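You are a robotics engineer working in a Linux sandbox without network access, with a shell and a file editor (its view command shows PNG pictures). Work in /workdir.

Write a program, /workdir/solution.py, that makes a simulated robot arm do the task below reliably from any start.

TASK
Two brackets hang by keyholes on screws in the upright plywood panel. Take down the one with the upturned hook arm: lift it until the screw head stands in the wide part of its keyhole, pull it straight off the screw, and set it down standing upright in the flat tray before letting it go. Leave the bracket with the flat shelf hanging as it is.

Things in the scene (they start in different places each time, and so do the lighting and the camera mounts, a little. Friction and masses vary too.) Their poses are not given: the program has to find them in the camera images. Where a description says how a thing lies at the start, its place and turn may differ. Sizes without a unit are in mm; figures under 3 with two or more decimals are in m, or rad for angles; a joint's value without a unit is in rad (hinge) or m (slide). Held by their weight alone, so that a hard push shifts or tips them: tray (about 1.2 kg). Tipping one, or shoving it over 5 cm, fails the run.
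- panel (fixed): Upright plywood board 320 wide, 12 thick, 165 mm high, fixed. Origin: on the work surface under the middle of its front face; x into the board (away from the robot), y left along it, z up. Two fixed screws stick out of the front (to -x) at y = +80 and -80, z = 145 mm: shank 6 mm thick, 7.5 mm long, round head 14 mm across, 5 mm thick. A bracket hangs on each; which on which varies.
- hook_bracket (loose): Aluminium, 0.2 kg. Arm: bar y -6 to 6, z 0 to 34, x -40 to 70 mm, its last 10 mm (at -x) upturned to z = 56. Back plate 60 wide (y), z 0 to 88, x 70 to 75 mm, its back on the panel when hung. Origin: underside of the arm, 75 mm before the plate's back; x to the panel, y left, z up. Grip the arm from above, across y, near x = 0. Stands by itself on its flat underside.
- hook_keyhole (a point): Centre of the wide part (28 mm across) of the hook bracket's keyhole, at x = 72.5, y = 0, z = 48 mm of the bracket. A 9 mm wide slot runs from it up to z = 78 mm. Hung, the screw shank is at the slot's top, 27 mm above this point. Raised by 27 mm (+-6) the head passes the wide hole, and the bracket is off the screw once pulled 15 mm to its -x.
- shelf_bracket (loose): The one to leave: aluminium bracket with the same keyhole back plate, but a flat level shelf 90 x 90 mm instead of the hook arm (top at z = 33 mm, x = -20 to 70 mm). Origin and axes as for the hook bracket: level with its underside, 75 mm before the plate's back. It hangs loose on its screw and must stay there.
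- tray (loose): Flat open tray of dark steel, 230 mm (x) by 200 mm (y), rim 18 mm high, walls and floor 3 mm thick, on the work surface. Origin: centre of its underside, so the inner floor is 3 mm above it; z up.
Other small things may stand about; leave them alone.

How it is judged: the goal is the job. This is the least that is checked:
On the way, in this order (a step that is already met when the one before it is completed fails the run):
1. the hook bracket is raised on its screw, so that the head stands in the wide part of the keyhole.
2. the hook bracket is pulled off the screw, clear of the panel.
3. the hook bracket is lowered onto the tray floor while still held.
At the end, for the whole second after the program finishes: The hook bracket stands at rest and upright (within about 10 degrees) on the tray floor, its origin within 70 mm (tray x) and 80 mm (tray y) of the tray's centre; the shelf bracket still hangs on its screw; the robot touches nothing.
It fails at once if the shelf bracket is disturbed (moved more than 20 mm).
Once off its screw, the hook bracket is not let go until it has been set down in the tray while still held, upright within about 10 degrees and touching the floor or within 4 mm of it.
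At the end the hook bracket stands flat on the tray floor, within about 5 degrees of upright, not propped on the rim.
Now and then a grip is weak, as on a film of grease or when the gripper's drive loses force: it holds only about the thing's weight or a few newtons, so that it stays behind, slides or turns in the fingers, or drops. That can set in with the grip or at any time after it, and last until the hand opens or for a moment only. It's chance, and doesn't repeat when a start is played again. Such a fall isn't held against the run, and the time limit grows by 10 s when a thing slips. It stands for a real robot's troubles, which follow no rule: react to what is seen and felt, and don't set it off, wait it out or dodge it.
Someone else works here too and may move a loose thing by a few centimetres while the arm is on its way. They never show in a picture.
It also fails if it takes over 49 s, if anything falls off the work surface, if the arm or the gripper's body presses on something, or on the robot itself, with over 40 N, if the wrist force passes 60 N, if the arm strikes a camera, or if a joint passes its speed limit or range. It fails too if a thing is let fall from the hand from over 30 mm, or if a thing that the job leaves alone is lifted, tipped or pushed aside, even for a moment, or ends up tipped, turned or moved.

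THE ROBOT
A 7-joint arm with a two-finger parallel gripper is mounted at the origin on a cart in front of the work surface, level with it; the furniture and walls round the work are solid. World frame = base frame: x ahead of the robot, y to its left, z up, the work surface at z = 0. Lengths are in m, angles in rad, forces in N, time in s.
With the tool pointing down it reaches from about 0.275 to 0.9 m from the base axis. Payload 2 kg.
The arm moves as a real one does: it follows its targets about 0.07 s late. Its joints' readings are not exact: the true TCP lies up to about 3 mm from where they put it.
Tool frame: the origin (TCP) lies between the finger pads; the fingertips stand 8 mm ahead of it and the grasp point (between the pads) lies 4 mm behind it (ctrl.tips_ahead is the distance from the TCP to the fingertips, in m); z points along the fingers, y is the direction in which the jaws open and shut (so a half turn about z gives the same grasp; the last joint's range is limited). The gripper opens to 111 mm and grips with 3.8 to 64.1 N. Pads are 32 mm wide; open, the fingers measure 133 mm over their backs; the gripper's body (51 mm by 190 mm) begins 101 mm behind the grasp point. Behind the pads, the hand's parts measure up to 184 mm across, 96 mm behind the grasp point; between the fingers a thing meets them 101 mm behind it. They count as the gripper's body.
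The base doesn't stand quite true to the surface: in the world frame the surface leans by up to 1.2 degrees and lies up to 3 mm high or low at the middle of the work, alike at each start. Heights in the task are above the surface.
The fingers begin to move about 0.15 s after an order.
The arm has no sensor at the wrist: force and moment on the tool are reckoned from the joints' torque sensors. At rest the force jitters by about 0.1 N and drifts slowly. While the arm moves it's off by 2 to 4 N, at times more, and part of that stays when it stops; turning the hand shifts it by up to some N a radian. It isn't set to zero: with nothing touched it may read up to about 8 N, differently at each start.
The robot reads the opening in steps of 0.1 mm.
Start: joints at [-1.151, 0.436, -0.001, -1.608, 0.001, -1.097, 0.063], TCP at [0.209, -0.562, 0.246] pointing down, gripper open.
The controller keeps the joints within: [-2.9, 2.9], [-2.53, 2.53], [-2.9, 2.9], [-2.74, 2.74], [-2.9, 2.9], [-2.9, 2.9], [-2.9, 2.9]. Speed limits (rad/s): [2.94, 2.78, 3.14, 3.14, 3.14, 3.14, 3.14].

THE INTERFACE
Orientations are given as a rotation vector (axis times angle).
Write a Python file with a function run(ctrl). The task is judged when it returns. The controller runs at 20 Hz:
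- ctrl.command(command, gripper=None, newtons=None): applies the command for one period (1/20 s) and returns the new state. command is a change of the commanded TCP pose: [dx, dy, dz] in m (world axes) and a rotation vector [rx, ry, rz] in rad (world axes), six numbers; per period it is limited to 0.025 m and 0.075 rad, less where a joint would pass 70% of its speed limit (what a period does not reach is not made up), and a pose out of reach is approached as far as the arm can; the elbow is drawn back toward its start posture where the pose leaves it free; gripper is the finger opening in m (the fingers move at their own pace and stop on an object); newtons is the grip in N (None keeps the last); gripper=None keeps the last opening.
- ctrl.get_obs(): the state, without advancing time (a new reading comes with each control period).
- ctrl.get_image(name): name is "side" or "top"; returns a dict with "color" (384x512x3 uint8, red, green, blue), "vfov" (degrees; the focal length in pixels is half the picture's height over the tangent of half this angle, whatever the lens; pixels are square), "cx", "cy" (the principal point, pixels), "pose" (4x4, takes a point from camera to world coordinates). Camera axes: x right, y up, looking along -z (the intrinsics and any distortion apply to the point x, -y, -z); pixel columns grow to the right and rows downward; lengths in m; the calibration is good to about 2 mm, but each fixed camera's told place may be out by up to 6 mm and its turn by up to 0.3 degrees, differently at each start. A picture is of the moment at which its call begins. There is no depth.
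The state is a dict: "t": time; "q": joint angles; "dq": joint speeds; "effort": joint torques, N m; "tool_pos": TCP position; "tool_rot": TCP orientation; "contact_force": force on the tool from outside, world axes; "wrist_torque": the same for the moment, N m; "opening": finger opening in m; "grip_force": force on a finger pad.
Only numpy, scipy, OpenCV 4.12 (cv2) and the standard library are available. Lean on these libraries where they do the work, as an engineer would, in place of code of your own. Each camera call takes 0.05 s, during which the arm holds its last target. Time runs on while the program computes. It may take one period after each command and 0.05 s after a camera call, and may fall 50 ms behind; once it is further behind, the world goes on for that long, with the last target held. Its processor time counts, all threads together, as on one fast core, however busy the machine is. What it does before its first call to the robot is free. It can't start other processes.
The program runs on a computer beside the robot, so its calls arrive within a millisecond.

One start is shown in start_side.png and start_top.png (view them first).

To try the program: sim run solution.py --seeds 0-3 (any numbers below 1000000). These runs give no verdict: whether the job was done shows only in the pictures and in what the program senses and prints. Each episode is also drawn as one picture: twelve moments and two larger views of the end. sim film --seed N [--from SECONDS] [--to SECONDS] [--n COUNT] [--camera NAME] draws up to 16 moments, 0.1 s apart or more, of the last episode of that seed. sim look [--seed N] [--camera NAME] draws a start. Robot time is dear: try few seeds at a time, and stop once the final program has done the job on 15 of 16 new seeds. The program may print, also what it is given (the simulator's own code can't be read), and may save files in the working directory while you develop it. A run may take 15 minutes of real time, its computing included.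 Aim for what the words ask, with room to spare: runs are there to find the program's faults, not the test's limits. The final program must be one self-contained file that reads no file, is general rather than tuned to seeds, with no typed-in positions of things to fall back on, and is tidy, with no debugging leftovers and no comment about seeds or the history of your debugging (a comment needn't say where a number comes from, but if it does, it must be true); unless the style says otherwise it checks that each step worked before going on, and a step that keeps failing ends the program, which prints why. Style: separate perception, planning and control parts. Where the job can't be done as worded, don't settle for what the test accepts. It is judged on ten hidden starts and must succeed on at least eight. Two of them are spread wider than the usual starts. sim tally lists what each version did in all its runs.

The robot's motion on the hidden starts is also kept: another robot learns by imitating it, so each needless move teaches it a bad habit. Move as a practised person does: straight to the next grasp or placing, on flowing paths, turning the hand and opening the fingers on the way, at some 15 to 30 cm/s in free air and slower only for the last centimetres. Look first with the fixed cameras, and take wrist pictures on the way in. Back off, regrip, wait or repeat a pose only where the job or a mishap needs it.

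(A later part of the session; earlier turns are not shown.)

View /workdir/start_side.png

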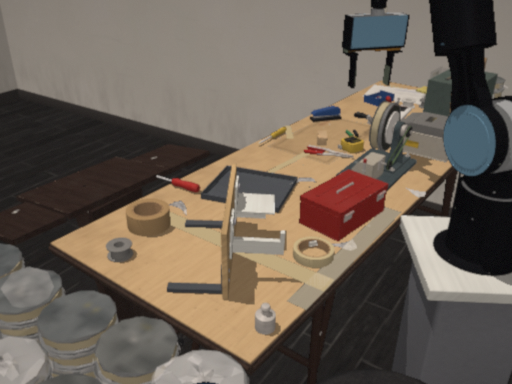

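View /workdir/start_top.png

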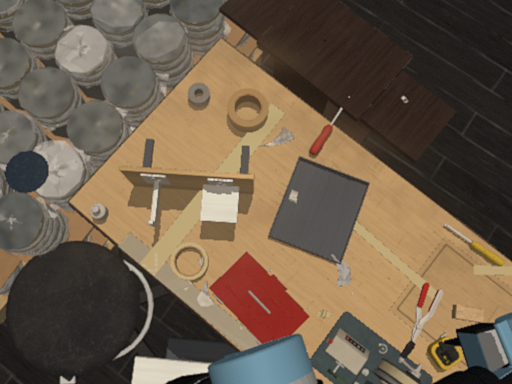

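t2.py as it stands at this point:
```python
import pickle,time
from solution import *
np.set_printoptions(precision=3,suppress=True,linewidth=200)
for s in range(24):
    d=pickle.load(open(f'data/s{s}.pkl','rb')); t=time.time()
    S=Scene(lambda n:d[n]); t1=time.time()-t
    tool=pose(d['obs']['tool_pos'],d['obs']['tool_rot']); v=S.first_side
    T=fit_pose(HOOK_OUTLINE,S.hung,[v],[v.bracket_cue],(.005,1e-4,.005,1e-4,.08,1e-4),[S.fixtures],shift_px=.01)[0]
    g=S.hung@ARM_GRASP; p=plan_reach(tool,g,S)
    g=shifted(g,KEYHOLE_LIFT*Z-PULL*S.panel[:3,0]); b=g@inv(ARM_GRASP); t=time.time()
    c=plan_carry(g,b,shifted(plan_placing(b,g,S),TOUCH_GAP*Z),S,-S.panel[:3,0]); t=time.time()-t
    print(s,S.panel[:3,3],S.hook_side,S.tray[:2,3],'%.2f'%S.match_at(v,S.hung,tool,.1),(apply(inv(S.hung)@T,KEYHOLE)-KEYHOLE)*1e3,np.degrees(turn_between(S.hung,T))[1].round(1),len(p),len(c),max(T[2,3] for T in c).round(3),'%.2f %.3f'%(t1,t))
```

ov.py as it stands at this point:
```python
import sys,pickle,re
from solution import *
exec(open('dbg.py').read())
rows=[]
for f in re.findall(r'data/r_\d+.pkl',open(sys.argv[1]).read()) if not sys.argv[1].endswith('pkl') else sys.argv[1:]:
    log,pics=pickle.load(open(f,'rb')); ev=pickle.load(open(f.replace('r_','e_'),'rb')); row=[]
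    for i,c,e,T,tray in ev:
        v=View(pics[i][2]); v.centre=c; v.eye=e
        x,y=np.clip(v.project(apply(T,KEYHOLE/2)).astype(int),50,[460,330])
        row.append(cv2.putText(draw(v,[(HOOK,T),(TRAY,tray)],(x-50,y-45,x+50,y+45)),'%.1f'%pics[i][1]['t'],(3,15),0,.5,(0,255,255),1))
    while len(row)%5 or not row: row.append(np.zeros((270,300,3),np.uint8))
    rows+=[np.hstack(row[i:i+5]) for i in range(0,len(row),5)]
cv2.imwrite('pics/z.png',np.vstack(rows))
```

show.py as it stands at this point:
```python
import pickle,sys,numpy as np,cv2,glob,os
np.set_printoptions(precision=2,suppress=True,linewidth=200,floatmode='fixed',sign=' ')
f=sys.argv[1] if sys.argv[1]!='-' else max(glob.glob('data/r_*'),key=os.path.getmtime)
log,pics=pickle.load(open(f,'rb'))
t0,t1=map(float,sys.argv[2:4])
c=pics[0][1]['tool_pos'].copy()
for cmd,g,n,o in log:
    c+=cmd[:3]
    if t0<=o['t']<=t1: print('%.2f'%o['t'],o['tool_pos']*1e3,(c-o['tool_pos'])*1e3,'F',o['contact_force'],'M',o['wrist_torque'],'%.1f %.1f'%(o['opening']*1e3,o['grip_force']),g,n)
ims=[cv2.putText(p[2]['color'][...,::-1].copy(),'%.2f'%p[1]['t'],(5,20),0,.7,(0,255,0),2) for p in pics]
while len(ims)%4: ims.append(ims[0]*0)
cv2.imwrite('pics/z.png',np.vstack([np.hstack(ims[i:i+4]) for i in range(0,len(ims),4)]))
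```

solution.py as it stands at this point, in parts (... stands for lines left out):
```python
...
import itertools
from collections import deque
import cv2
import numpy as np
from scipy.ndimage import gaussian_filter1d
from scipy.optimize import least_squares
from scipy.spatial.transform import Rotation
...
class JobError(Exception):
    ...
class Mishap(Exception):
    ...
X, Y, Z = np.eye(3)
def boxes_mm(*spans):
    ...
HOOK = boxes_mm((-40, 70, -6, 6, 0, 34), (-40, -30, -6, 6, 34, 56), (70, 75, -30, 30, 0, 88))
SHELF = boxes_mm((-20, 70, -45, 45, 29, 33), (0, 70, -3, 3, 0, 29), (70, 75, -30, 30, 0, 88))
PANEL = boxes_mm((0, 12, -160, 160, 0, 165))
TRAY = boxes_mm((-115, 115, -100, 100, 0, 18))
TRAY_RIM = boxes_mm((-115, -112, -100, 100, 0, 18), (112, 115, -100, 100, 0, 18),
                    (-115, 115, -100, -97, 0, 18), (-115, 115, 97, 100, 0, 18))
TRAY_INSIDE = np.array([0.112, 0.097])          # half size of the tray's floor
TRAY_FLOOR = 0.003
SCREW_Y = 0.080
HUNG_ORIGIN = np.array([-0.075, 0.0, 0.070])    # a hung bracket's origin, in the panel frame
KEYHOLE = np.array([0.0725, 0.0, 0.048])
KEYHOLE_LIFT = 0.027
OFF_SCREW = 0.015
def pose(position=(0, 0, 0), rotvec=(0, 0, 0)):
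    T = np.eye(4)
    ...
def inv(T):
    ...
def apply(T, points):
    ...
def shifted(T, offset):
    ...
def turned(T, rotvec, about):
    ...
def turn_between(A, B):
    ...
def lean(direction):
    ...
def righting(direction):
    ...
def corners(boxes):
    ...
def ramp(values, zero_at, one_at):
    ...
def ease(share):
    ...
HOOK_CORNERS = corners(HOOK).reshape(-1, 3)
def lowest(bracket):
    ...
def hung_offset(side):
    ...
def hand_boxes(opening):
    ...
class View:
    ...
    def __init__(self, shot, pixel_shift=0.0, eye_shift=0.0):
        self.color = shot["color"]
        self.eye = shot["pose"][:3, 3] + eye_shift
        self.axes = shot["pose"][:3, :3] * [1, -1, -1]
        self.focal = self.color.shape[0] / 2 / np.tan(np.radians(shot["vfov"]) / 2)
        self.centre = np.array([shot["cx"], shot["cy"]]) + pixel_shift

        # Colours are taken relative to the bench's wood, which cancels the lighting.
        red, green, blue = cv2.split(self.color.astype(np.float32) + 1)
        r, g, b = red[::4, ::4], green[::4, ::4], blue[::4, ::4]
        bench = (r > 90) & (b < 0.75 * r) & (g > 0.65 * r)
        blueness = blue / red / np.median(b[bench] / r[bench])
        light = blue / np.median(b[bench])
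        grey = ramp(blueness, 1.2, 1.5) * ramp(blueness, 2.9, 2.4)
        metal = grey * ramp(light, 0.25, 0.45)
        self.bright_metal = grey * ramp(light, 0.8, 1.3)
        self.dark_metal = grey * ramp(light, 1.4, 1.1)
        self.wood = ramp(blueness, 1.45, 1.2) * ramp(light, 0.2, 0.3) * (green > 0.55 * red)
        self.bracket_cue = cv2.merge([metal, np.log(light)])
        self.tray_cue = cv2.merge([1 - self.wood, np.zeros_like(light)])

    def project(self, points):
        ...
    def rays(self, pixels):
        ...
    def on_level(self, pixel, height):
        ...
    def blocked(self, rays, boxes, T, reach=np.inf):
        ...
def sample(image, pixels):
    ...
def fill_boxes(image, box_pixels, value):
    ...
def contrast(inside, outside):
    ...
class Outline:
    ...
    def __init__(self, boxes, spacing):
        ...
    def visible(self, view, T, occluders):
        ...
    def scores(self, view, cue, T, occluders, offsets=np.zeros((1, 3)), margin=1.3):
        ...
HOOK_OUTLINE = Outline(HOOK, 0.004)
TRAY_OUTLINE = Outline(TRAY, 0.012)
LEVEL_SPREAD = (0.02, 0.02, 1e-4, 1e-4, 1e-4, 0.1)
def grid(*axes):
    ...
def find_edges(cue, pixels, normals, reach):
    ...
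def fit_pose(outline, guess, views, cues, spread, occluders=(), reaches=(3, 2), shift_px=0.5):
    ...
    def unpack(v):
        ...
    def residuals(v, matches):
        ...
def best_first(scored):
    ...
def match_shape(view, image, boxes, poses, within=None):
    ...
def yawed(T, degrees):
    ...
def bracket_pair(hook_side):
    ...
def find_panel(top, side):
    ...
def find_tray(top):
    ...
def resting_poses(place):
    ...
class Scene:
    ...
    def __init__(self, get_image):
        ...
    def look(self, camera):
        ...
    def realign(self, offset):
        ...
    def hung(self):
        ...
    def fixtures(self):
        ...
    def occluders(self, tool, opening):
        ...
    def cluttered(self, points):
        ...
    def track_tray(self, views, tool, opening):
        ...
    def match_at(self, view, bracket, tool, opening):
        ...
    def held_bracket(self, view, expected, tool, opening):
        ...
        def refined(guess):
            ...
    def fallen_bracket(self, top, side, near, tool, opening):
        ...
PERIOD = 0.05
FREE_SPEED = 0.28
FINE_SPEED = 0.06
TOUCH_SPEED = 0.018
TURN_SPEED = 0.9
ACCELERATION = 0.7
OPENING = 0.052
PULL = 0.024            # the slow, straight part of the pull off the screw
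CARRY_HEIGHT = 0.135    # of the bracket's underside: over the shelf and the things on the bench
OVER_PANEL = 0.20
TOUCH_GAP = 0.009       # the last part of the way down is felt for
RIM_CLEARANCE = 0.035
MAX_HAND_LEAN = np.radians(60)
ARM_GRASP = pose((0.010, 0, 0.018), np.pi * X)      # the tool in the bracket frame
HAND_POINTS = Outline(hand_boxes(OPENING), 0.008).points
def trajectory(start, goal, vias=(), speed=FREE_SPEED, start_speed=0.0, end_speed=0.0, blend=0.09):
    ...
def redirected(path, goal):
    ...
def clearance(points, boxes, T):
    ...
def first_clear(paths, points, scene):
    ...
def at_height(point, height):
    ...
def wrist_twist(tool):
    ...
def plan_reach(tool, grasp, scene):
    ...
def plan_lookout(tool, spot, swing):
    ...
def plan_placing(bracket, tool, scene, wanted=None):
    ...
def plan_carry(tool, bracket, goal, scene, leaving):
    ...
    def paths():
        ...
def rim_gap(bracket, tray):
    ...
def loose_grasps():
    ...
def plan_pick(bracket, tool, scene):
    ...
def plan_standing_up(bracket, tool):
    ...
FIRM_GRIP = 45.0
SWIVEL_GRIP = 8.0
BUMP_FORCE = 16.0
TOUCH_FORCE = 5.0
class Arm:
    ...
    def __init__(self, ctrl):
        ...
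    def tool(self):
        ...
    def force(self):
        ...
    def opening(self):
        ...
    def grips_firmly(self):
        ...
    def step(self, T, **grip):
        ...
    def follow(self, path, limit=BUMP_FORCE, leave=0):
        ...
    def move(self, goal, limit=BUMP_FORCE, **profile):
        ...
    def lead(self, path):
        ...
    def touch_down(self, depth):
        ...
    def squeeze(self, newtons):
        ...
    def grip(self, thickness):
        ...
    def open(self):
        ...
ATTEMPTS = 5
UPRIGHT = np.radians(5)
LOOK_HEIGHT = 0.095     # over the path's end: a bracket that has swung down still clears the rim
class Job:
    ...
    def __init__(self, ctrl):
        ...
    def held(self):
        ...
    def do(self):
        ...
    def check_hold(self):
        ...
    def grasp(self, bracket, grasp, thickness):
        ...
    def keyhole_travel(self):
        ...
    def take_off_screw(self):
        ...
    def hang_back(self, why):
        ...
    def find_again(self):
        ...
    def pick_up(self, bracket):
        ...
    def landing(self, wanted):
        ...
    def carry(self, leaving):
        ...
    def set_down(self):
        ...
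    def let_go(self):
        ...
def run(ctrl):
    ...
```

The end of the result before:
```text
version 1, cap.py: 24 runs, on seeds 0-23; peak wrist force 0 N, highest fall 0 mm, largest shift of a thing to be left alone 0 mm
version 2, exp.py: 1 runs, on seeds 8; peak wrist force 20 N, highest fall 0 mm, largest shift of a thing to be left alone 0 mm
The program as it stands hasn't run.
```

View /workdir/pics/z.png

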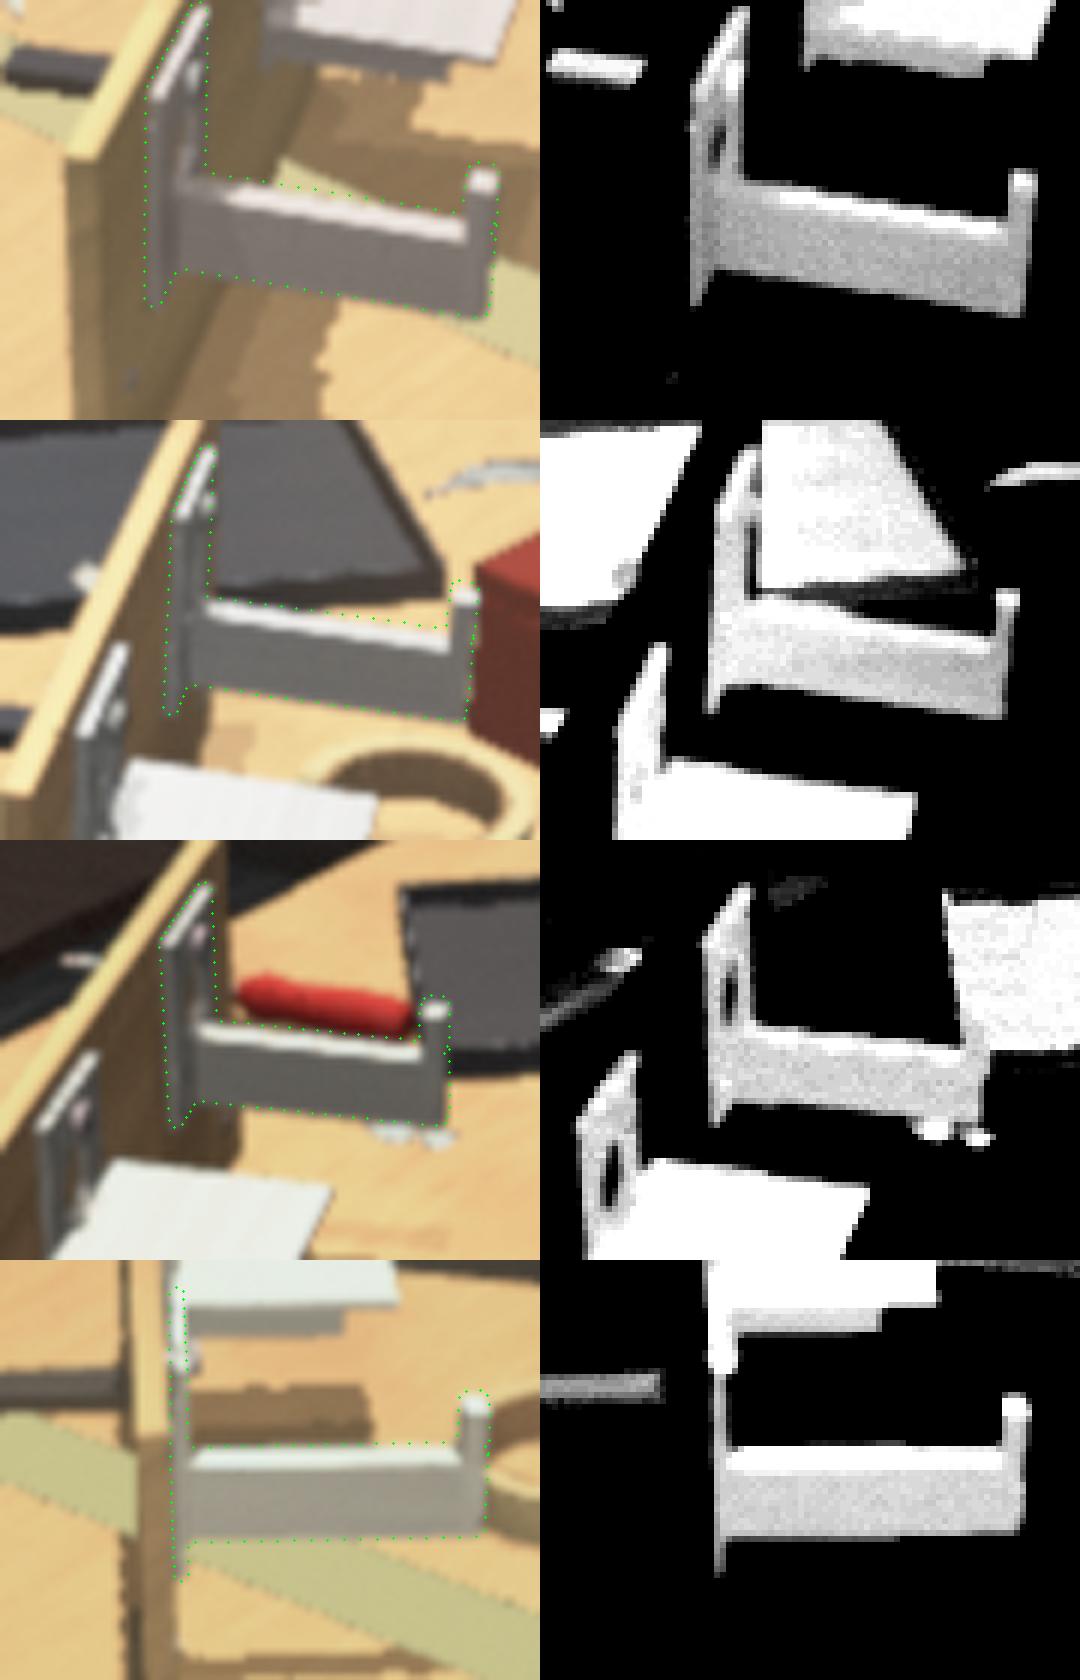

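```bash
cd /workdir; sed -i 's/grey = ramp(blueness, 1.2, 1.5)/grey = ramp(blueness, 1.14, 1.37)/; s/self.wood = ramp(blueness, 1.45, 1.2)/self.wood = ramp(blueness, 1.37, 1.14)/' solution.py; python3 t2.py | cut -c1-82; cat solution.py rec.py > exp.py; sim run exp.py --seeds 3-9 > run.log; cat run.log; python3 ov.py run.log
```

View /workdir/pics/z.png

```text
0 [ 0.634  0.006 -0.001] -1 [ 0.528 -0.362] 0.85 [ 0.142  0.    -0.274] -0.2 61 41
1 [0.654 0.046 0.001] -1 [ 0.518 -0.383] 0.84 [-0.047 -0.    -0.512] -0.0 64 43 0.
2 [ 0.641  0.034 -0.001] -1 [ 0.561 -0.292] 0.84 [ 0.233  0.    -0.347] -0.3 63 38
3 [0.517 0.073 0.002] -1 [ 0.609 -0.272] 0.79 [-0.406  0.     0.072] -0.2 61 48 0.
4 [ 0.64   0.002 -0.001] -1 [ 0.527 -0.38 ] 0.86 [-0.012 -0.    -0.328] -0.4 61 42
5 [ 0.691 -0.038 -0.   ] -1 [ 0.482 -0.378] 0.83 [ 0.093 -0.    -0.18 ] -0.4 61 39
6 [ 0.626 -0.008  0.001] 1 [ 0.546 -0.308] 0.90 [-0.208  0.     0.299] -0.3 69 47 
7 [0.555 0.069 0.001] -1 [ 0.577 -0.279] 0.78 [-0.234 -0.     0.756] -0.9 62 46 0.
8 [0.591 0.048 0.003] 1 [ 0.523 -0.305] 0.75 [ 0.229 -0.     1.06 ] -0.7 71 50 0.1
9 [ 0.614  0.08  -0.001] 1 [ 0.555 -0.378] 0.85 [-0.337 -0.001  0.447] -0.8 75 60 
10 [ 0.611  0.027 -0.   ] 1 [ 0.466 -0.345] 0.90 [-0.193 -0.     0.658] -0.6 72 52
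11 [ 0.575 -0.018  0.001] 1 [ 0.487 -0.329] 0.92 [0.168 0.    0.589] -0.4 68 50 0.
12 [ 0.664 -0.009  0.001] -1 [ 0.578 -0.33 ] 0.83 [ 0.208  0.    -0.052] -0.2 61 3
13 [0.643 0.096 0.001] -1 [ 0.497 -0.418] 0.91 [ 0.002 -0.    -0.149] -0.3 66 51 0
14 [0.635 0.112 0.001] -1 [ 0.587 -0.329] 0.81 [-0.224 -0.     0.606] -1.3 67 44 0
15 [0.549 0.039 0.001] 1 [ 0.462 -0.406] 0.88 [-0.182 -0.     0.653] -0.4 71 59 0.
16 [0.673 0.025 0.001] -1 [ 0.525 -0.416] 0.85 [-0.018  0.    -0.059] -0.4 63 45 0
17 [0.598 0.022 0.002] -1 [ 0.521 -0.315] 0.83 [ 0.034  0.    -0.164] -0.3 60 40 0
18 [0.56  0.106 0.   ] -1 [ 0.623 -0.244] 0.79 [0.035 0.    0.45 ] -0.7 64 47 0.15
19 [0.582 0.122 0.001] -1 [ 0.491 -0.302] 0.90 [ 0.108  0.    -0.285] -0.4 66 45 0
20 [ 0.557 -0.04   0.001] 1 [ 0.463 -0.359] 0.83 [ 0.159 -0.     1.04 ] -0.4 64 47
21 [0.593 0.081 0.001] 1 [ 0.464 -0.394] 0.86 [-0.475 -0.     0.7  ] -0.6 75 60 0.
22 [0.512 0.104 0.001] -1 [ 0.494 -0.321] 0.83 [ 0.019  0.    -0.232] -0.3 62 44 0
23 [ 0.603 -0.016  0.   ] -1 [ 0.5   -0.377] 0.84 [ 0.257  0.    -0.212] -0.2 58 4
seed 3: ran (10.6 s, 0.1 s of it while the program computed)
  peaks (forces smoothed over 0.04 s; joint_speed as a share of its limit): {'wrist_N': 11.91, 'joint_speed': 0.26}; upsets: ['tray was moved 25 mm at 5.8 s']
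  printed:
    0.20 __init__(300ms) [0.517 0.073 0.002] -1 tray [ 0.609 -0.272]
    3.95 realign(0ms) [-0.2  4.8  0. ]
    4.55 held_bracket(11ms) 0.76
    5.05 held_bracket(15ms) 0.60
    6.80 held_bracket(131ms) 0.50
    6.85 track_tray(37ms) [ 0.597 -0.245]
    8.15 held_bracket(115ms) 0.63
    8.20 track_tray(50ms) [ 0.597 -0.246]
    8.20 set_down(230ms) low 2.6 gap 38
    9.30 match_at(0ms) 0.69
    The hook bracket stands in the tray.
    data/r_3326472.pkl
seed 4: ran (10.04 s, 0.09 s of it while the program computed)
  peaks (forces smoothed over 0.04 s; joint_speed as a share of its limit): {'wrist_N': 15.41, 'joint_speed': 0.18}
  printed:
    0.19 __init__(314ms) [ 0.64   0.002 -0.001] -1 tray [ 0.527 -0.38 ]
    3.74 realign(0ms) [0.1 0.8 0. ]
    4.34 held_bracket(20ms) 0.70
    4.84 held_bracket(15ms) 0.70
    6.29 held_bracket(127ms) 0.41
    6.34 track_tray(49ms) [ 0.531 -0.378]
    7.59 held_bracket(129ms) 0.59
    7.64 track_tray(43ms) [ 0.531 -0.38 ]
    7.64 set_down(259ms) low 3.9 gap 49
    8.74 match_at(0ms) 0.66
    The hook bracket stands in the tray.
    data/r_3328198.pkl
seed 5: ran (9.72 s, 0.07 s of it while the program computed)
  peaks (forces smoothed over 0.04 s; joint_speed as a share of its limit): {'wrist_N': 10.75, 'joint_speed': 0.2}
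  printed:
    0.17 __init__(234ms) [ 0.691 -0.038 -0.   ] -1 tray [ 0.482 -0.378]
    3.72 realign(0ms) [0.4 2.7 0. ]
    4.32 held_bracket(12ms) 0.58
    4.82 held_bracket(16ms) 0.57
    6.12 held_bracket(119ms) 0.50
    6.17 track_tray(39ms) [ 0.484 -0.376]
    7.27 held_bracket(126ms) 0.44
    7.32 track_tray(43ms) [ 0.485 -0.375]
    7.32 set_down(223ms) low 7.5 gap 49
    8.42 match_at(0ms) 0.51
    The hook bracket stands in the tray.
    data/r_3077902.pkl
seed 6: ran (10.64 s, 0.09 s of it while the program computed)
  peaks (forces smoothed over 0.04 s; joint_speed as a share of its limit): {'wrist_N': 12.67, 'joint_speed': 0.19}
  printed:
    0.19 __init__(300ms) [ 0.626 -0.008  0.001] 1 tray [ 0.546 -0.308]
    4.14 realign(0ms) [0.  0.8 0. ]
    4.74 held_bracket(16ms) 0.81
    5.24 held_bracket(16ms) 0.76
    6.94 held_bracket(131ms) 0.49
    6.99 track_tray(34ms) [ 0.548 -0.306]
    8.19 held_bracket(13ms) 0.63
    8.24 track_tray(39ms) [ 0.548 -0.307]
    8.24 set_down(119ms) low 4.7 gap 50
    9.34 match_at(0ms) 0.71
    The hook bracket stands in the tray.
    data/r_3155837.pkl
seed 7: ran (10.3 s, 0.1 s of it while the program computed)
  peaks (forces smoothed over 0.04 s; joint_speed as a share of its limit): {'wrist_N': 13.2, 'joint_speed': 0.24}
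  printed:
    0.20 __init__(304ms) [0.555 0.069 0.001] -1 tray [ 0.577 -0.279]
    3.80 realign(0ms) [0.  0.4 0. ]
    4.40 held_bracket(8ms) 0.63
    4.90 held_bracket(108ms) 0.55
    6.55 held_bracket(123ms) 0.53
    6.60 track_tray(38ms) [ 0.573 -0.262]
    7.85 held_bracket(91ms) 0.53
    7.90 track_tray(38ms) [ 0.578 -0.278]
    7.90 set_down(197ms) low 3.7 gap 51
    9.00 match_at(0ms) 0.48
    The hook bracket stands in the tray.
    data/r_3319530.pkl
seed 8: ran (11.8 s, 0.1 s of it while the program computed)
  peaks (forces smoothed over 0.04 s; joint_speed as a share of its limit): {'wrist_N': 10.71, 'joint_speed': 0.21}; upsets: ['tray was moved 16 mm at 7.8 s']
  printed:
    0.20 __init__(280ms) [0.591 0.048 0.003] 1 tray [ 0.523 -0.305]
    5.15 realign(0ms) [-0.6  5.8  0. ]
    5.75 held_bracket(12ms) 0.55
    6.25 held_bracket(83ms) 0.54
    8.10 held_bracket(135ms) 0.52
    8.15 track_tray(39ms) [ 0.534 -0.282]
    9.35 held_bracket(7ms) 0.61
    9.40 track_tray(47ms) [ 0.534 -0.288]
    9.40 set_down(121ms) low 4.9 gap 41
    10.50 match_at(0ms) 0.64
    The hook bracket stands in the tray.
    data/r_3065141.pkl
seed 9: ran (11.99 s, 0.09 s of it while the program computed)
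  peaks (forces smoothed over 0.04 s; joint_speed as a share of its limit): {'wrist_N': 11.94, 'joint_speed': 0.2}; upsets: ['tray was moved 22 mm at 7.6 s']
  printed:
    0.19 __init__(280ms) [ 0.614  0.08  -0.001] 1 tray [ 0.555 -0.378]
    4.44 realign(0ms) [0. 0. 0.]
    5.04 held_bracket(16ms) 0.47
    5.54 held_bracket(124ms) 0.51
    7.89 held_bracket(111ms) 0.45 SLIP [ 0.8 -0.1 -3.2] [ 0.1  0.7 -0. ]
    7.94 track_tray(53ms) [ 0.54  -0.368]
    9.54 held_bracket(131ms) 0.54
    9.59 track_tray(41ms) [ 0.538 -0.387]
    9.59 set_down(260ms) low -3.0 gap 36
    10.69 match_at(0ms) 0.57
    The hook bracket stands in the tray.
    data/r_3053414.pkl
seed 3 drawn, picture: /workdir/pics/film_32_3.png
seed 4 drawn, picture: /workdir/pics/film_32_4.png
seed 5 drawn, picture: /workdir/pics/film_32_5.png
seed 6 drawn, picture: /workdir/pics/film_32_6.png
seed 7 drawn, picture: /workdir/pics/film_32_7.png
seed 8 drawn, picture: /workdir/pics/film_32_8.png
seed 9 drawn, picture: /workdir/pics/film_32_9.png
7 run
```

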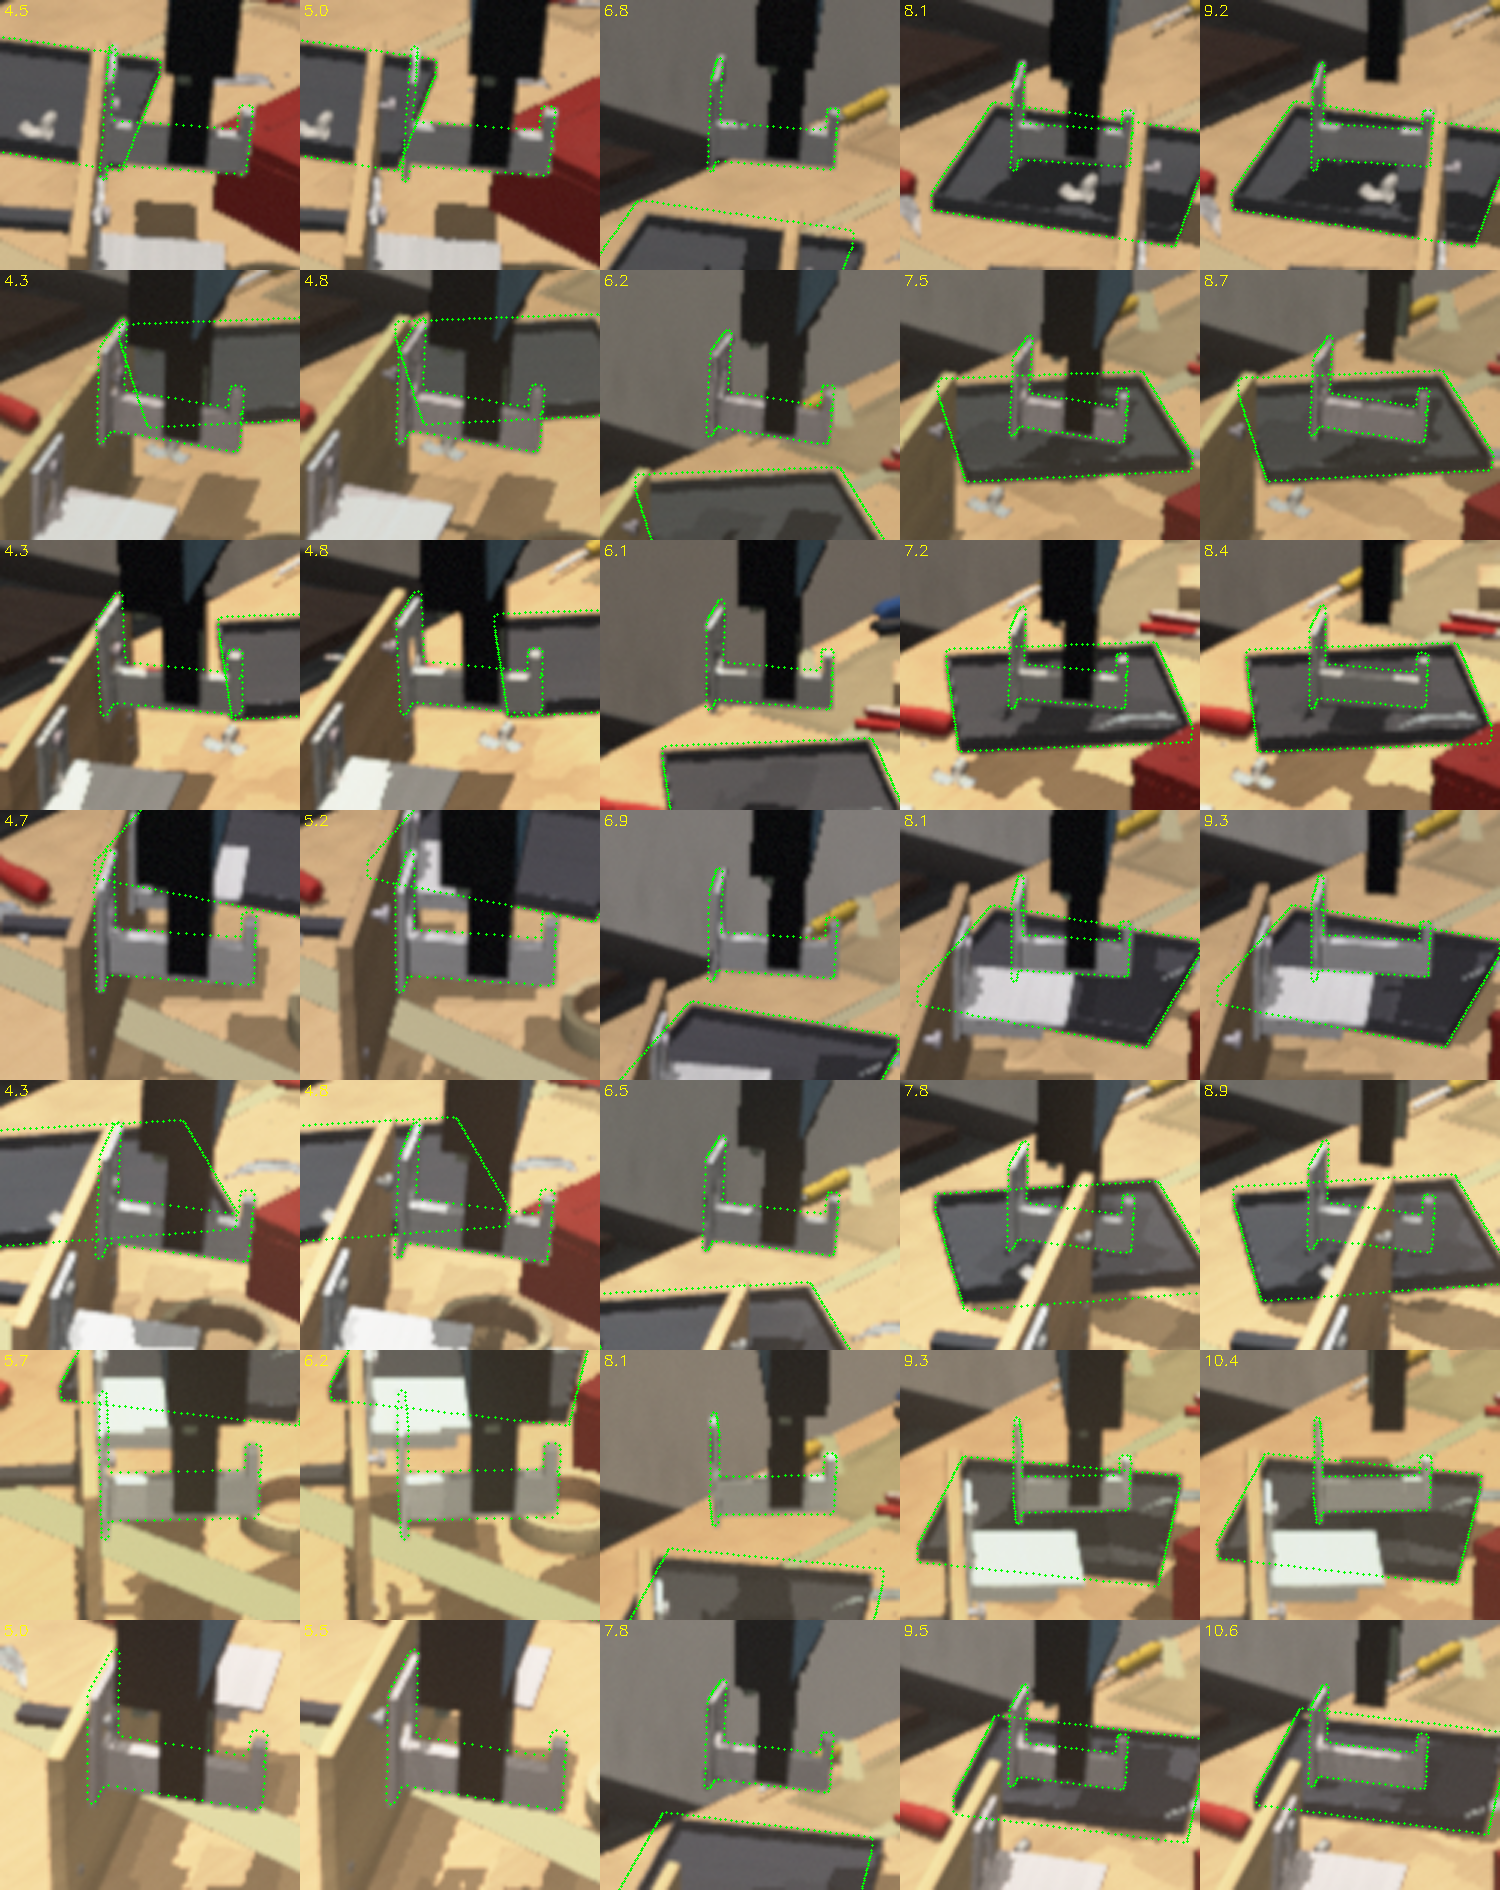

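```bash
cd /workdir; python3 show.py data/r_3065141.pkl 3.7 5.8;python3 show.py data/r_3053414.pkl 7.6 10; cat > t4.py <<'E'
import pickle
from solution import *
rows=[]
for f,i,j in (('3319530',4,5),('3053414',7,6),('3065141',4,5)):
    log,pics=pickle.load(open(f'data/r_{f}.pkl','rb')); row=[]
    for k,(x,y) in ((i,(255,125)),(j,(185,110))):
        v=View(pics[k][2]); row+=[v.color[y:y+160,x:x+160,::-1],cv2.cvtColor((v.tray_cue[y:y+160,x:x+160,0]*255).astype(np.uint8),8)]
    rows.append(np.hstack(row))
cv2.imwrite('pics/z.png',cv2.resize(np.vstack(rows),None,fx=3,fy=3))
E
python3 t4.py
```

View /workdir/pics/z.png

```text
3.70 [ 515.34  121.10   99.84] [ 1.76 -1.26 -5.68] F [ 7.97  1.15  1.96] M [ 0.13  0.22 -0.44] 52.0 0.0 None None
3.75 [ 515.56  120.98   95.16] [ 1.54 -1.14 -2.95] F [ 7.99  1.05  1.58] M [ 0.12  0.20 -0.42] 52.0 0.0 None None
3.80 [ 515.94  120.61   92.46] [ 1.16 -0.76 -1.82] F [ 8.45  1.35  2.68] M [ 0.14  0.20 -0.44] 52.0 0.0 None None
3.85 [ 515.97  120.30   91.08] [ 1.13 -0.45 -0.44] F [ 7.84  1.05  2.49] M [ 0.14  0.23 -0.42] 52.0 0.0 0.0 45.0
3.90 [ 515.97  120.08   90.87] [ 1.13 -0.23 -0.23] F [ 7.48  1.26  2.63] M [ 0.12  0.24 -0.43] 52.0 0.0 None None
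3.95 [ 516.36  119.93   91.28] [ 0.74 -0.08 -0.64] F [ 7.81  1.37  2.88] M [ 0.13  0.23 -0.45] 52.0 0.0 None None
4.00 [ 516.95  119.88   91.76] [ 0.15 -0.03 -1.12] F [ 7.77  0.81  2.82] M [ 0.13  0.21 -0.40] 45.8 0.0 None None
4.05 [ 517.43  119.85   92.17] [-0.33  0.00 -1.53] F [ 7.51  0.94  2.82] M [ 0.11  0.18 -0.39] 34.0 0.0 None None
4.10 [ 517.53  119.95   92.32] [-0.43 -0.10 -1.68] F [ 6.31  1.53  2.52] M [ 0.26  0.39 -0.36] 20.6 0.4 None None
4.15 [ 517.53  120.57   92.15] [-0.43 -0.72 -1.50] F [ 5.32  9.39  1.55] M [ 1.55  0.49  0.16] 13.1 42.7 None None
4.20 [ 517.53  121.55   91.86] [-0.57 -0.51 -1.22] F [ 5.96  6.19  2.60] M [ 1.02  0.30 -0.04] 12.8 42.0 None None
4.25 [ 517.44  122.02   91.70] [-0.59  0.06 -1.05] F [ 4.31  4.22  5.68] M [ 0.69  0.62 -0.05] 12.7 42.3 None None
4.30 [ 517.31  122.53   91.59] [-0.53  0.23 -0.95] F [ 5.18  4.34  5.90] M [ 0.69  0.54 -0.10] 12.6 42.4 None None
4.35 [ 517.28  123.78   91.46] [-0.59 -0.33 -0.82] F [ 6.99  3.07  3.46] M [ 0.53  0.33 -0.17] 12.6 10.8 None None
4.40 [ 517.30  124.22   91.34] [-0.65 -0.38 -0.70] F [ 7.33  2.36  3.22] M [ 0.38  0.25 -0.24] 12.6 6.3 None None
4.45 [ 517.27  124.28   91.22] [-0.62 -0.44 -0.57] F [ 7.58  2.37  3.25] M [ 0.38  0.22 -0.26] 12.6 5.9 0.052 45.0
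4.50 [ 517.22  124.20   91.09] [-0.57 -0.36 -0.45] F [ 7.84  2.32  3.16] M [ 0.41  0.16 -0.25] 12.6 5.8 None None
4.55 [ 517.16  124.05   90.99] [-0.51 -0.21 -0.35] F [ 7.53  2.74  3.30] M [ 0.48  0.19 -0.25] 12.7 5.8 None None
4.60 [ 516.88  123.59   90.88] [-0.23  0.25 -0.24] F [ 7.26  0.90  2.99] M [ 0.14  0.21 -0.37] 18.9 0.0 None None
4.65 [ 516.65  123.16   90.77] [ 0.00  0.68 -0.12] F [ 7.19  0.72  3.07] M [ 0.13  0.22 -0.37] 30.6 0.0 None None
4.70 [ 516.60  123.01   90.70] [ 0.05  0.83 -0.05] F [ 7.37  0.98  3.11] M [ 0.14  0.22 -0.40] 43.2 0.0 None None
4.75 [ 516.62  123.05   90.67] [ 0.03  0.79 -0.02] F [ 7.40  0.99  3.09] M [ 0.13  0.21 -0.40] 48.9 0.0 0.0 45.0
4.80 [ 516.66  123.20   90.67] [-0.00  0.64 -0.02] F [ 7.35  1.02  3.04] M [ 0.14  0.22 -0.40] 50.9 0.0 None None
4.85 [ 516.68  123.36   90.67] [-0.03  0.48 -0.03] F [ 7.43  1.11  3.00] M [ 0.13  0.22 -0.41] 51.6 0.0 None None
4.90 [ 516.69  123.51   90.68] [-0.04  0.33 -0.03] F [ 7.60  0.98  2.95] M [ 0.13  0.22 -0.40] 45.6 0.0 None None
4.95 [ 516.65  123.58   90.68] [ 0.01  0.26 -0.03] F [ 7.47  0.99  3.05] M [ 0.14  0.23 -0.40] 34.0 0.0 None None
5.00 [ 516.62  123.64   90.68] [ 0.03  0.20 -0.03] F [ 7.41  1.06  3.14] M [ 0.14  0.23 -0.40] 20.6 0.0 None None
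5.05 [ 516.54  124.21   90.63] [ 0.12 -0.37  0.01] F [ 5.71  9.17  3.09] M [ 1.43  0.53  0.12] 12.1 44.5 None None
5.10 [ 516.37  125.03   90.62] [ 0.15  0.00  0.03] F [ 5.89  4.16  4.45] M [ 0.65  0.62 -0.09] 12.0 44.3 None None
5.15 [ 516.29  125.31   90.65] [ 0.16  0.37 -0.01] F [ 6.92  2.20  3.88] M [ 0.35  0.49 -0.21] 12.0 44.3 None None
5.20 [ 516.24  125.50   90.70] [ 0.21  0.18  0.77] F [ 7.71  1.50  2.91] M [ 0.20  0.37 -0.28] 12.0 44.3 None None
5.25 [ 516.13  126.01   91.00] [ 0.31 -0.33  2.93] F [ 6.95  6.80  1.30] M [ 1.14  0.43 -0.02] 11.8 41.9 None None
5.30 [ 515.59  126.47   91.88] [ 0.86 -0.78  4.97] F [ 7.32  3.67  0.12] M [ 0.67  0.36 -0.19] 11.8 39.4 None None
5.35 [ 514.92  126.25   93.91] [ 1.53 -0.57  5.85] F [ 6.17  3.66 -0.31] M [ 0.75  0.47 -0.08] 11.8 39.1 None None
5.40 [ 514.86  126.16   96.92] [ 1.59 -0.48  5.76] F [ 5.93  4.91 -1.52] M [ 0.94  0.54 -0.00] 11.8 45.0 None None
5.45 [ 515.34  126.25  100.48] [ 1.11 -0.56  5.13] F [ 6.45  5.95 -0.94] M [ 1.06  0.59 -0.03] 11.8 45.0 None None
5.50 [ 515.83  126.33  104.15] [ 0.62 -0.65  4.38] F [ 6.72  6.70 -1.33] M [ 1.12  0.57 -0.05] 11.8 45.0 None None
5.55 [ 516.22  126.19  107.67] [ 0.23 -0.50  3.78] F [ 7.61  2.36  0.59] M [ 0.27  0.21 -0.36] 11.8 45.0 None None
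5.60 [ 516.53  125.31  111.01] [-0.08  0.37  3.36] F [ 7.51  1.00  0.18] M [ 0.04  0.16 -0.43] 11.8 45.0 None None
5.65 [ 516.65  124.64  114.08] [-0.20  1.05  2.74] F [ 7.31  0.82  0.47] M [ 0.07  0.22 -0.40] 11.8 45.0 None None
5.70 [ 516.78  124.45  116.73] [-0.33  1.24  0.92] F [ 7.19  0.70  0.13] M [ 0.05  0.17 -0.39] 11.8 45.0 None None
5.80 [ 517.04  124.90  118.90] [-1.43  0.69 -1.25] F [ 7.48  0.57  0.01] M [ 0.07  0.17 -0.35] 11.8 45.0 None None
7.64 [ 512.70 -274.81  155.48] [  6.45 -14.94  -2.44] F [-2.65  1.91 -4.42] M [-0.24 -0.22  0.08] 11.8 45.0 None None
7.69 [ 517.02 -287.92  155.50] [  6.48 -14.91  -2.95] F [-2.49  2.61 -3.79] M [-0.24 -0.18  0.01] 11.8 45.0 None None
7.74 [ 521.54 -301.25  155.34] [  8.29 -20.64  -6.15] F [-2.91  3.73 -3.25] M [-0.05 -0.06  0.01] 11.8 45.0 None None
7.84 [ 530.54 -327.99  151.35] [  6.26 -14.86 -10.93] F [-3.12  2.17 -4.05] M [-0.23 -0.20  0.09] 11.8 45.0 None None
7.94 [ 535.94 -347.27  142.07] [  4.88  -7.67 -11.10] F [-2.58  2.00 -3.62] M [-0.35 -0.19  0.01] 11.8 45.0 None None
7.99 [ 538.03 -354.22  136.01] [  4.94  -7.14 -12.76] F [-3.36  2.27 -3.17] M [-0.22 -0.16  0.08] 11.8 45.0 None None
8.04 [ 541.07 -361.48  128.40] [  3.67  -5.18 -13.97] F [-2.64  0.49 -4.13] M [-0.35 -0.31  0.15] 11.8 45.0 None None
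8.09 [ 543.43 -367.57  119.41] [  2.73  -3.25 -15.11] F [-2.24  0.50 -3.66] M [-0.33 -0.27  0.10] 11.8 45.0 None None
8.14 [ 544.84 -372.11  109.28] [  2.34  -1.69 -16.67] F [-3.21  1.29 -2.82] M [-0.27 -0.22  0.12] 11.8 45.0 None None
8.19 [ 545.86 -375.39   98.06] [  1.90  -0.04 -18.15] F [-4.60  1.97 -2.91] M [-0.21 -0.14  0.16] 11.8 45.0 None None
8.24 [ 546.96 -377.67   86.04] [  0.96   1.85 -17.46] F [-2.38  1.38 -3.53] M [-0.30 -0.23  0.08] 11.8 45.0 None None
8.29 [ 547.30 -378.41   73.82] [  0.66   2.60 -14.92] F [-2.18  0.83 -4.87] M [-0.33 -0.28  0.09] 11.8 45.0 None None
8.34 [ 546.83 -377.87   62.59] [  1.16   2.05 -11.74] F [-3.42  1.46 -4.77] M [-0.17 -0.25  0.19] 11.8 45.0 None None
8.39 [ 546.18 -377.21   53.21] [ 1.83  1.38 -8.85] F [-3.65  2.20 -5.14] M [-0.18 -0.19  0.13] 11.8 45.0 None None
8.44 [ 545.98 -376.89   45.90] [ 2.05  1.07 -6.51] F [-3.21  1.78 -5.43] M [-0.22 -0.19  0.11] 11.8 45.0 None None
8.49 [ 546.26 -376.78   40.53] [ 1.76  0.96 -4.45] F [-3.14  1.15 -5.19] M [-0.22 -0.22  0.15] 11.8 45.0 None None
8.54 [ 546.70 -376.71   36.90] [ 1.33  0.89 -2.73] F [-3.67  1.34 -5.04] M [-0.23 -0.24  0.17] 11.8 45.0 None None
8.59 [ 547.11 -376.61   34.82] [ 0.91  0.78 -1.55] F [-3.43  2.38 -4.72] M [-0.24 -0.22  0.08] 11.8 45.0 None None
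8.64 [ 547.53 -376.55   33.98] [ 0.49  0.72 -1.61] F [-3.48  2.49 -4.26] M [-0.22 -0.23  0.11] 11.8 45.0 None None
8.69 [ 548.03 -376.61   33.77] [-0.01  0.78 -2.30] F [-3.29  2.44 -3.98] M [-0.24 -0.22  0.10] 11.8 45.0 None None
8.74 [ 548.52 -376.71   33.57] [-0.49  0.89 -3.00] F [-3.24  2.58 -3.64] M [-0.24 -0.22  0.09] 11.8 45.0 None None
8.79 [ 548.78 -376.73   33.03] [-0.76  0.91 -3.36] F [-3.18  2.40 -3.50] M [-0.23 -0.22  0.08] 11.8 45.0 None None
8.84 [ 548.82 -376.61   32.07] [-0.80  0.79 -3.30] F [-2.75  2.59 -3.67] M [-0.23 -0.21  0.05] 11.8 45.0 None None
8.89 [ 548.70 -376.38   30.79] [-0.67  0.56 -2.92] F [-2.34  2.50 -3.79] M [-0.23 -0.19  0.03] 11.8 45.0 None None
8.94 [ 548.52 -376.12   29.38] [-0.50  0.29 -2.41] F [-2.63  2.14 -4.20] M [-0.24 -0.20  0.07] 11.8 45.0 None None
8.99 [ 548.37 -375.88   27.99] [-0.35  0.06 -1.92] F [-2.17  2.17 -4.49] M [-0.26 -0.21  0.03] 11.8 45.0 None None
9.04 [ 548.27 -375.69   26.71] [-0.25 -0.13 -1.54] F [-2.56  1.85 -4.56] M [-0.25 -0.22  0.07] 11.8 45.0 None None
9.09 [ 548.24 -375.57   25.57] [-0.21 -0.26 -1.29] F [-2.80  2.00 -4.08] M [-0.21 -0.20  0.08] 11.8 45.0 None None
9.14 [ 548.25 -375.48   24.54] [-0.23 -0.35 -1.17] F [-2.77  1.92 -3.65] M [-0.19 -0.18  0.08] 11.8 45.0 None None
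9.19 [ 548.29 -375.42   23.61] [-0.27 -0.41 -1.13] F [-2.69  2.00 -3.36] M [-0.18 -0.16  0.08] 11.8 45.0 None None
9.24 [ 548.35 -375.36   22.71] [-0.33 -0.46 -1.14] F [-2.64  1.87 -3.32] M [-0.17 -0.17  0.08] 11.8 45.0 None None
9.29 [ 548.40 -375.33   21.83] [-0.38 -0.50 -1.16] F [-2.68  1.99 -3.38] M [-0.18 -0.17  0.08] 11.8 45.0 None None
9.34 [ 548.39 -375.35   20.94] [-0.37 -0.48 -1.17] F [-2.80  2.37 -3.55] M [-0.20 -0.19  0.07] 11.8 45.0 None None
9.39 [ 548.33 -375.43   20.04] [-0.31 -0.40 -1.17] F [-2.62  2.10 -3.69] M [-0.20 -0.18  0.07] 11.8 45.0 None None
9.44 [ 548.27 -375.55   19.18] [-0.25 -0.28 -1.20] F [-1.98  2.63  1.99] M [ 0.01 -0.05  0.03] 11.8 45.0 None None
9.49 [ 548.34 -375.62   18.81] [-0.32 -0.20  0.36] F [-0.37  4.09 12.12] M [ 0.43  0.16 -0.06] 11.8 45.0 None None
9.64 [ 548.33 -375.62   18.92] [-0.31 -0.21  0.25] F [-1.92  3.78  7.79] M [ 0.37  0.25 -0.03] 11.8 45.0 0.052 45.0
9.69 [ 548.33 -375.62   18.92] [-0.30 -0.20  0.26] F [-1.76  3.74  7.92] M [ 0.37  0.24 -0.03] 11.8 45.0 None None
9.74 [ 548.33 -375.63   18.91] [-0.31 -0.20  0.27] F [-1.82  3.89  8.11] M [ 0.37  0.29 -0.04] 11.8 45.0 None None
9.79 [ 548.28 -375.69   18.80] [-0.26 -0.14  0.38] F [-2.48  1.80 -1.40] M [-0.19 -0.21  0.07] 18.2 0.0 None None
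9.84 [ 548.14 -375.74   18.73] [-0.12 -0.08  0.45] F [-2.66  1.89 -1.71] M [-0.19 -0.18  0.06] 29.8 0.0 None None
9.89 [ 548.02 -375.80   18.68] [ 0.01 -0.03  0.49] F [-2.46  1.89 -1.78] M [-0.18 -0.17  0.06] 42.6 0.0 None None
9.94 [ 547.93 -375.84   18.64] [ 0.09  0.01  1.34] F [-2.57  1.94 -1.89] M [-0.20 -0.19  0.06] 48.7 0.0 None None
9.99 [ 547.92 -375.86   18.80] [ 0.11  0.04  3.58] F [-2.20  1.76 -2.40] M [-0.23 -0.23  0.06] 50.9 0.0 None None
```

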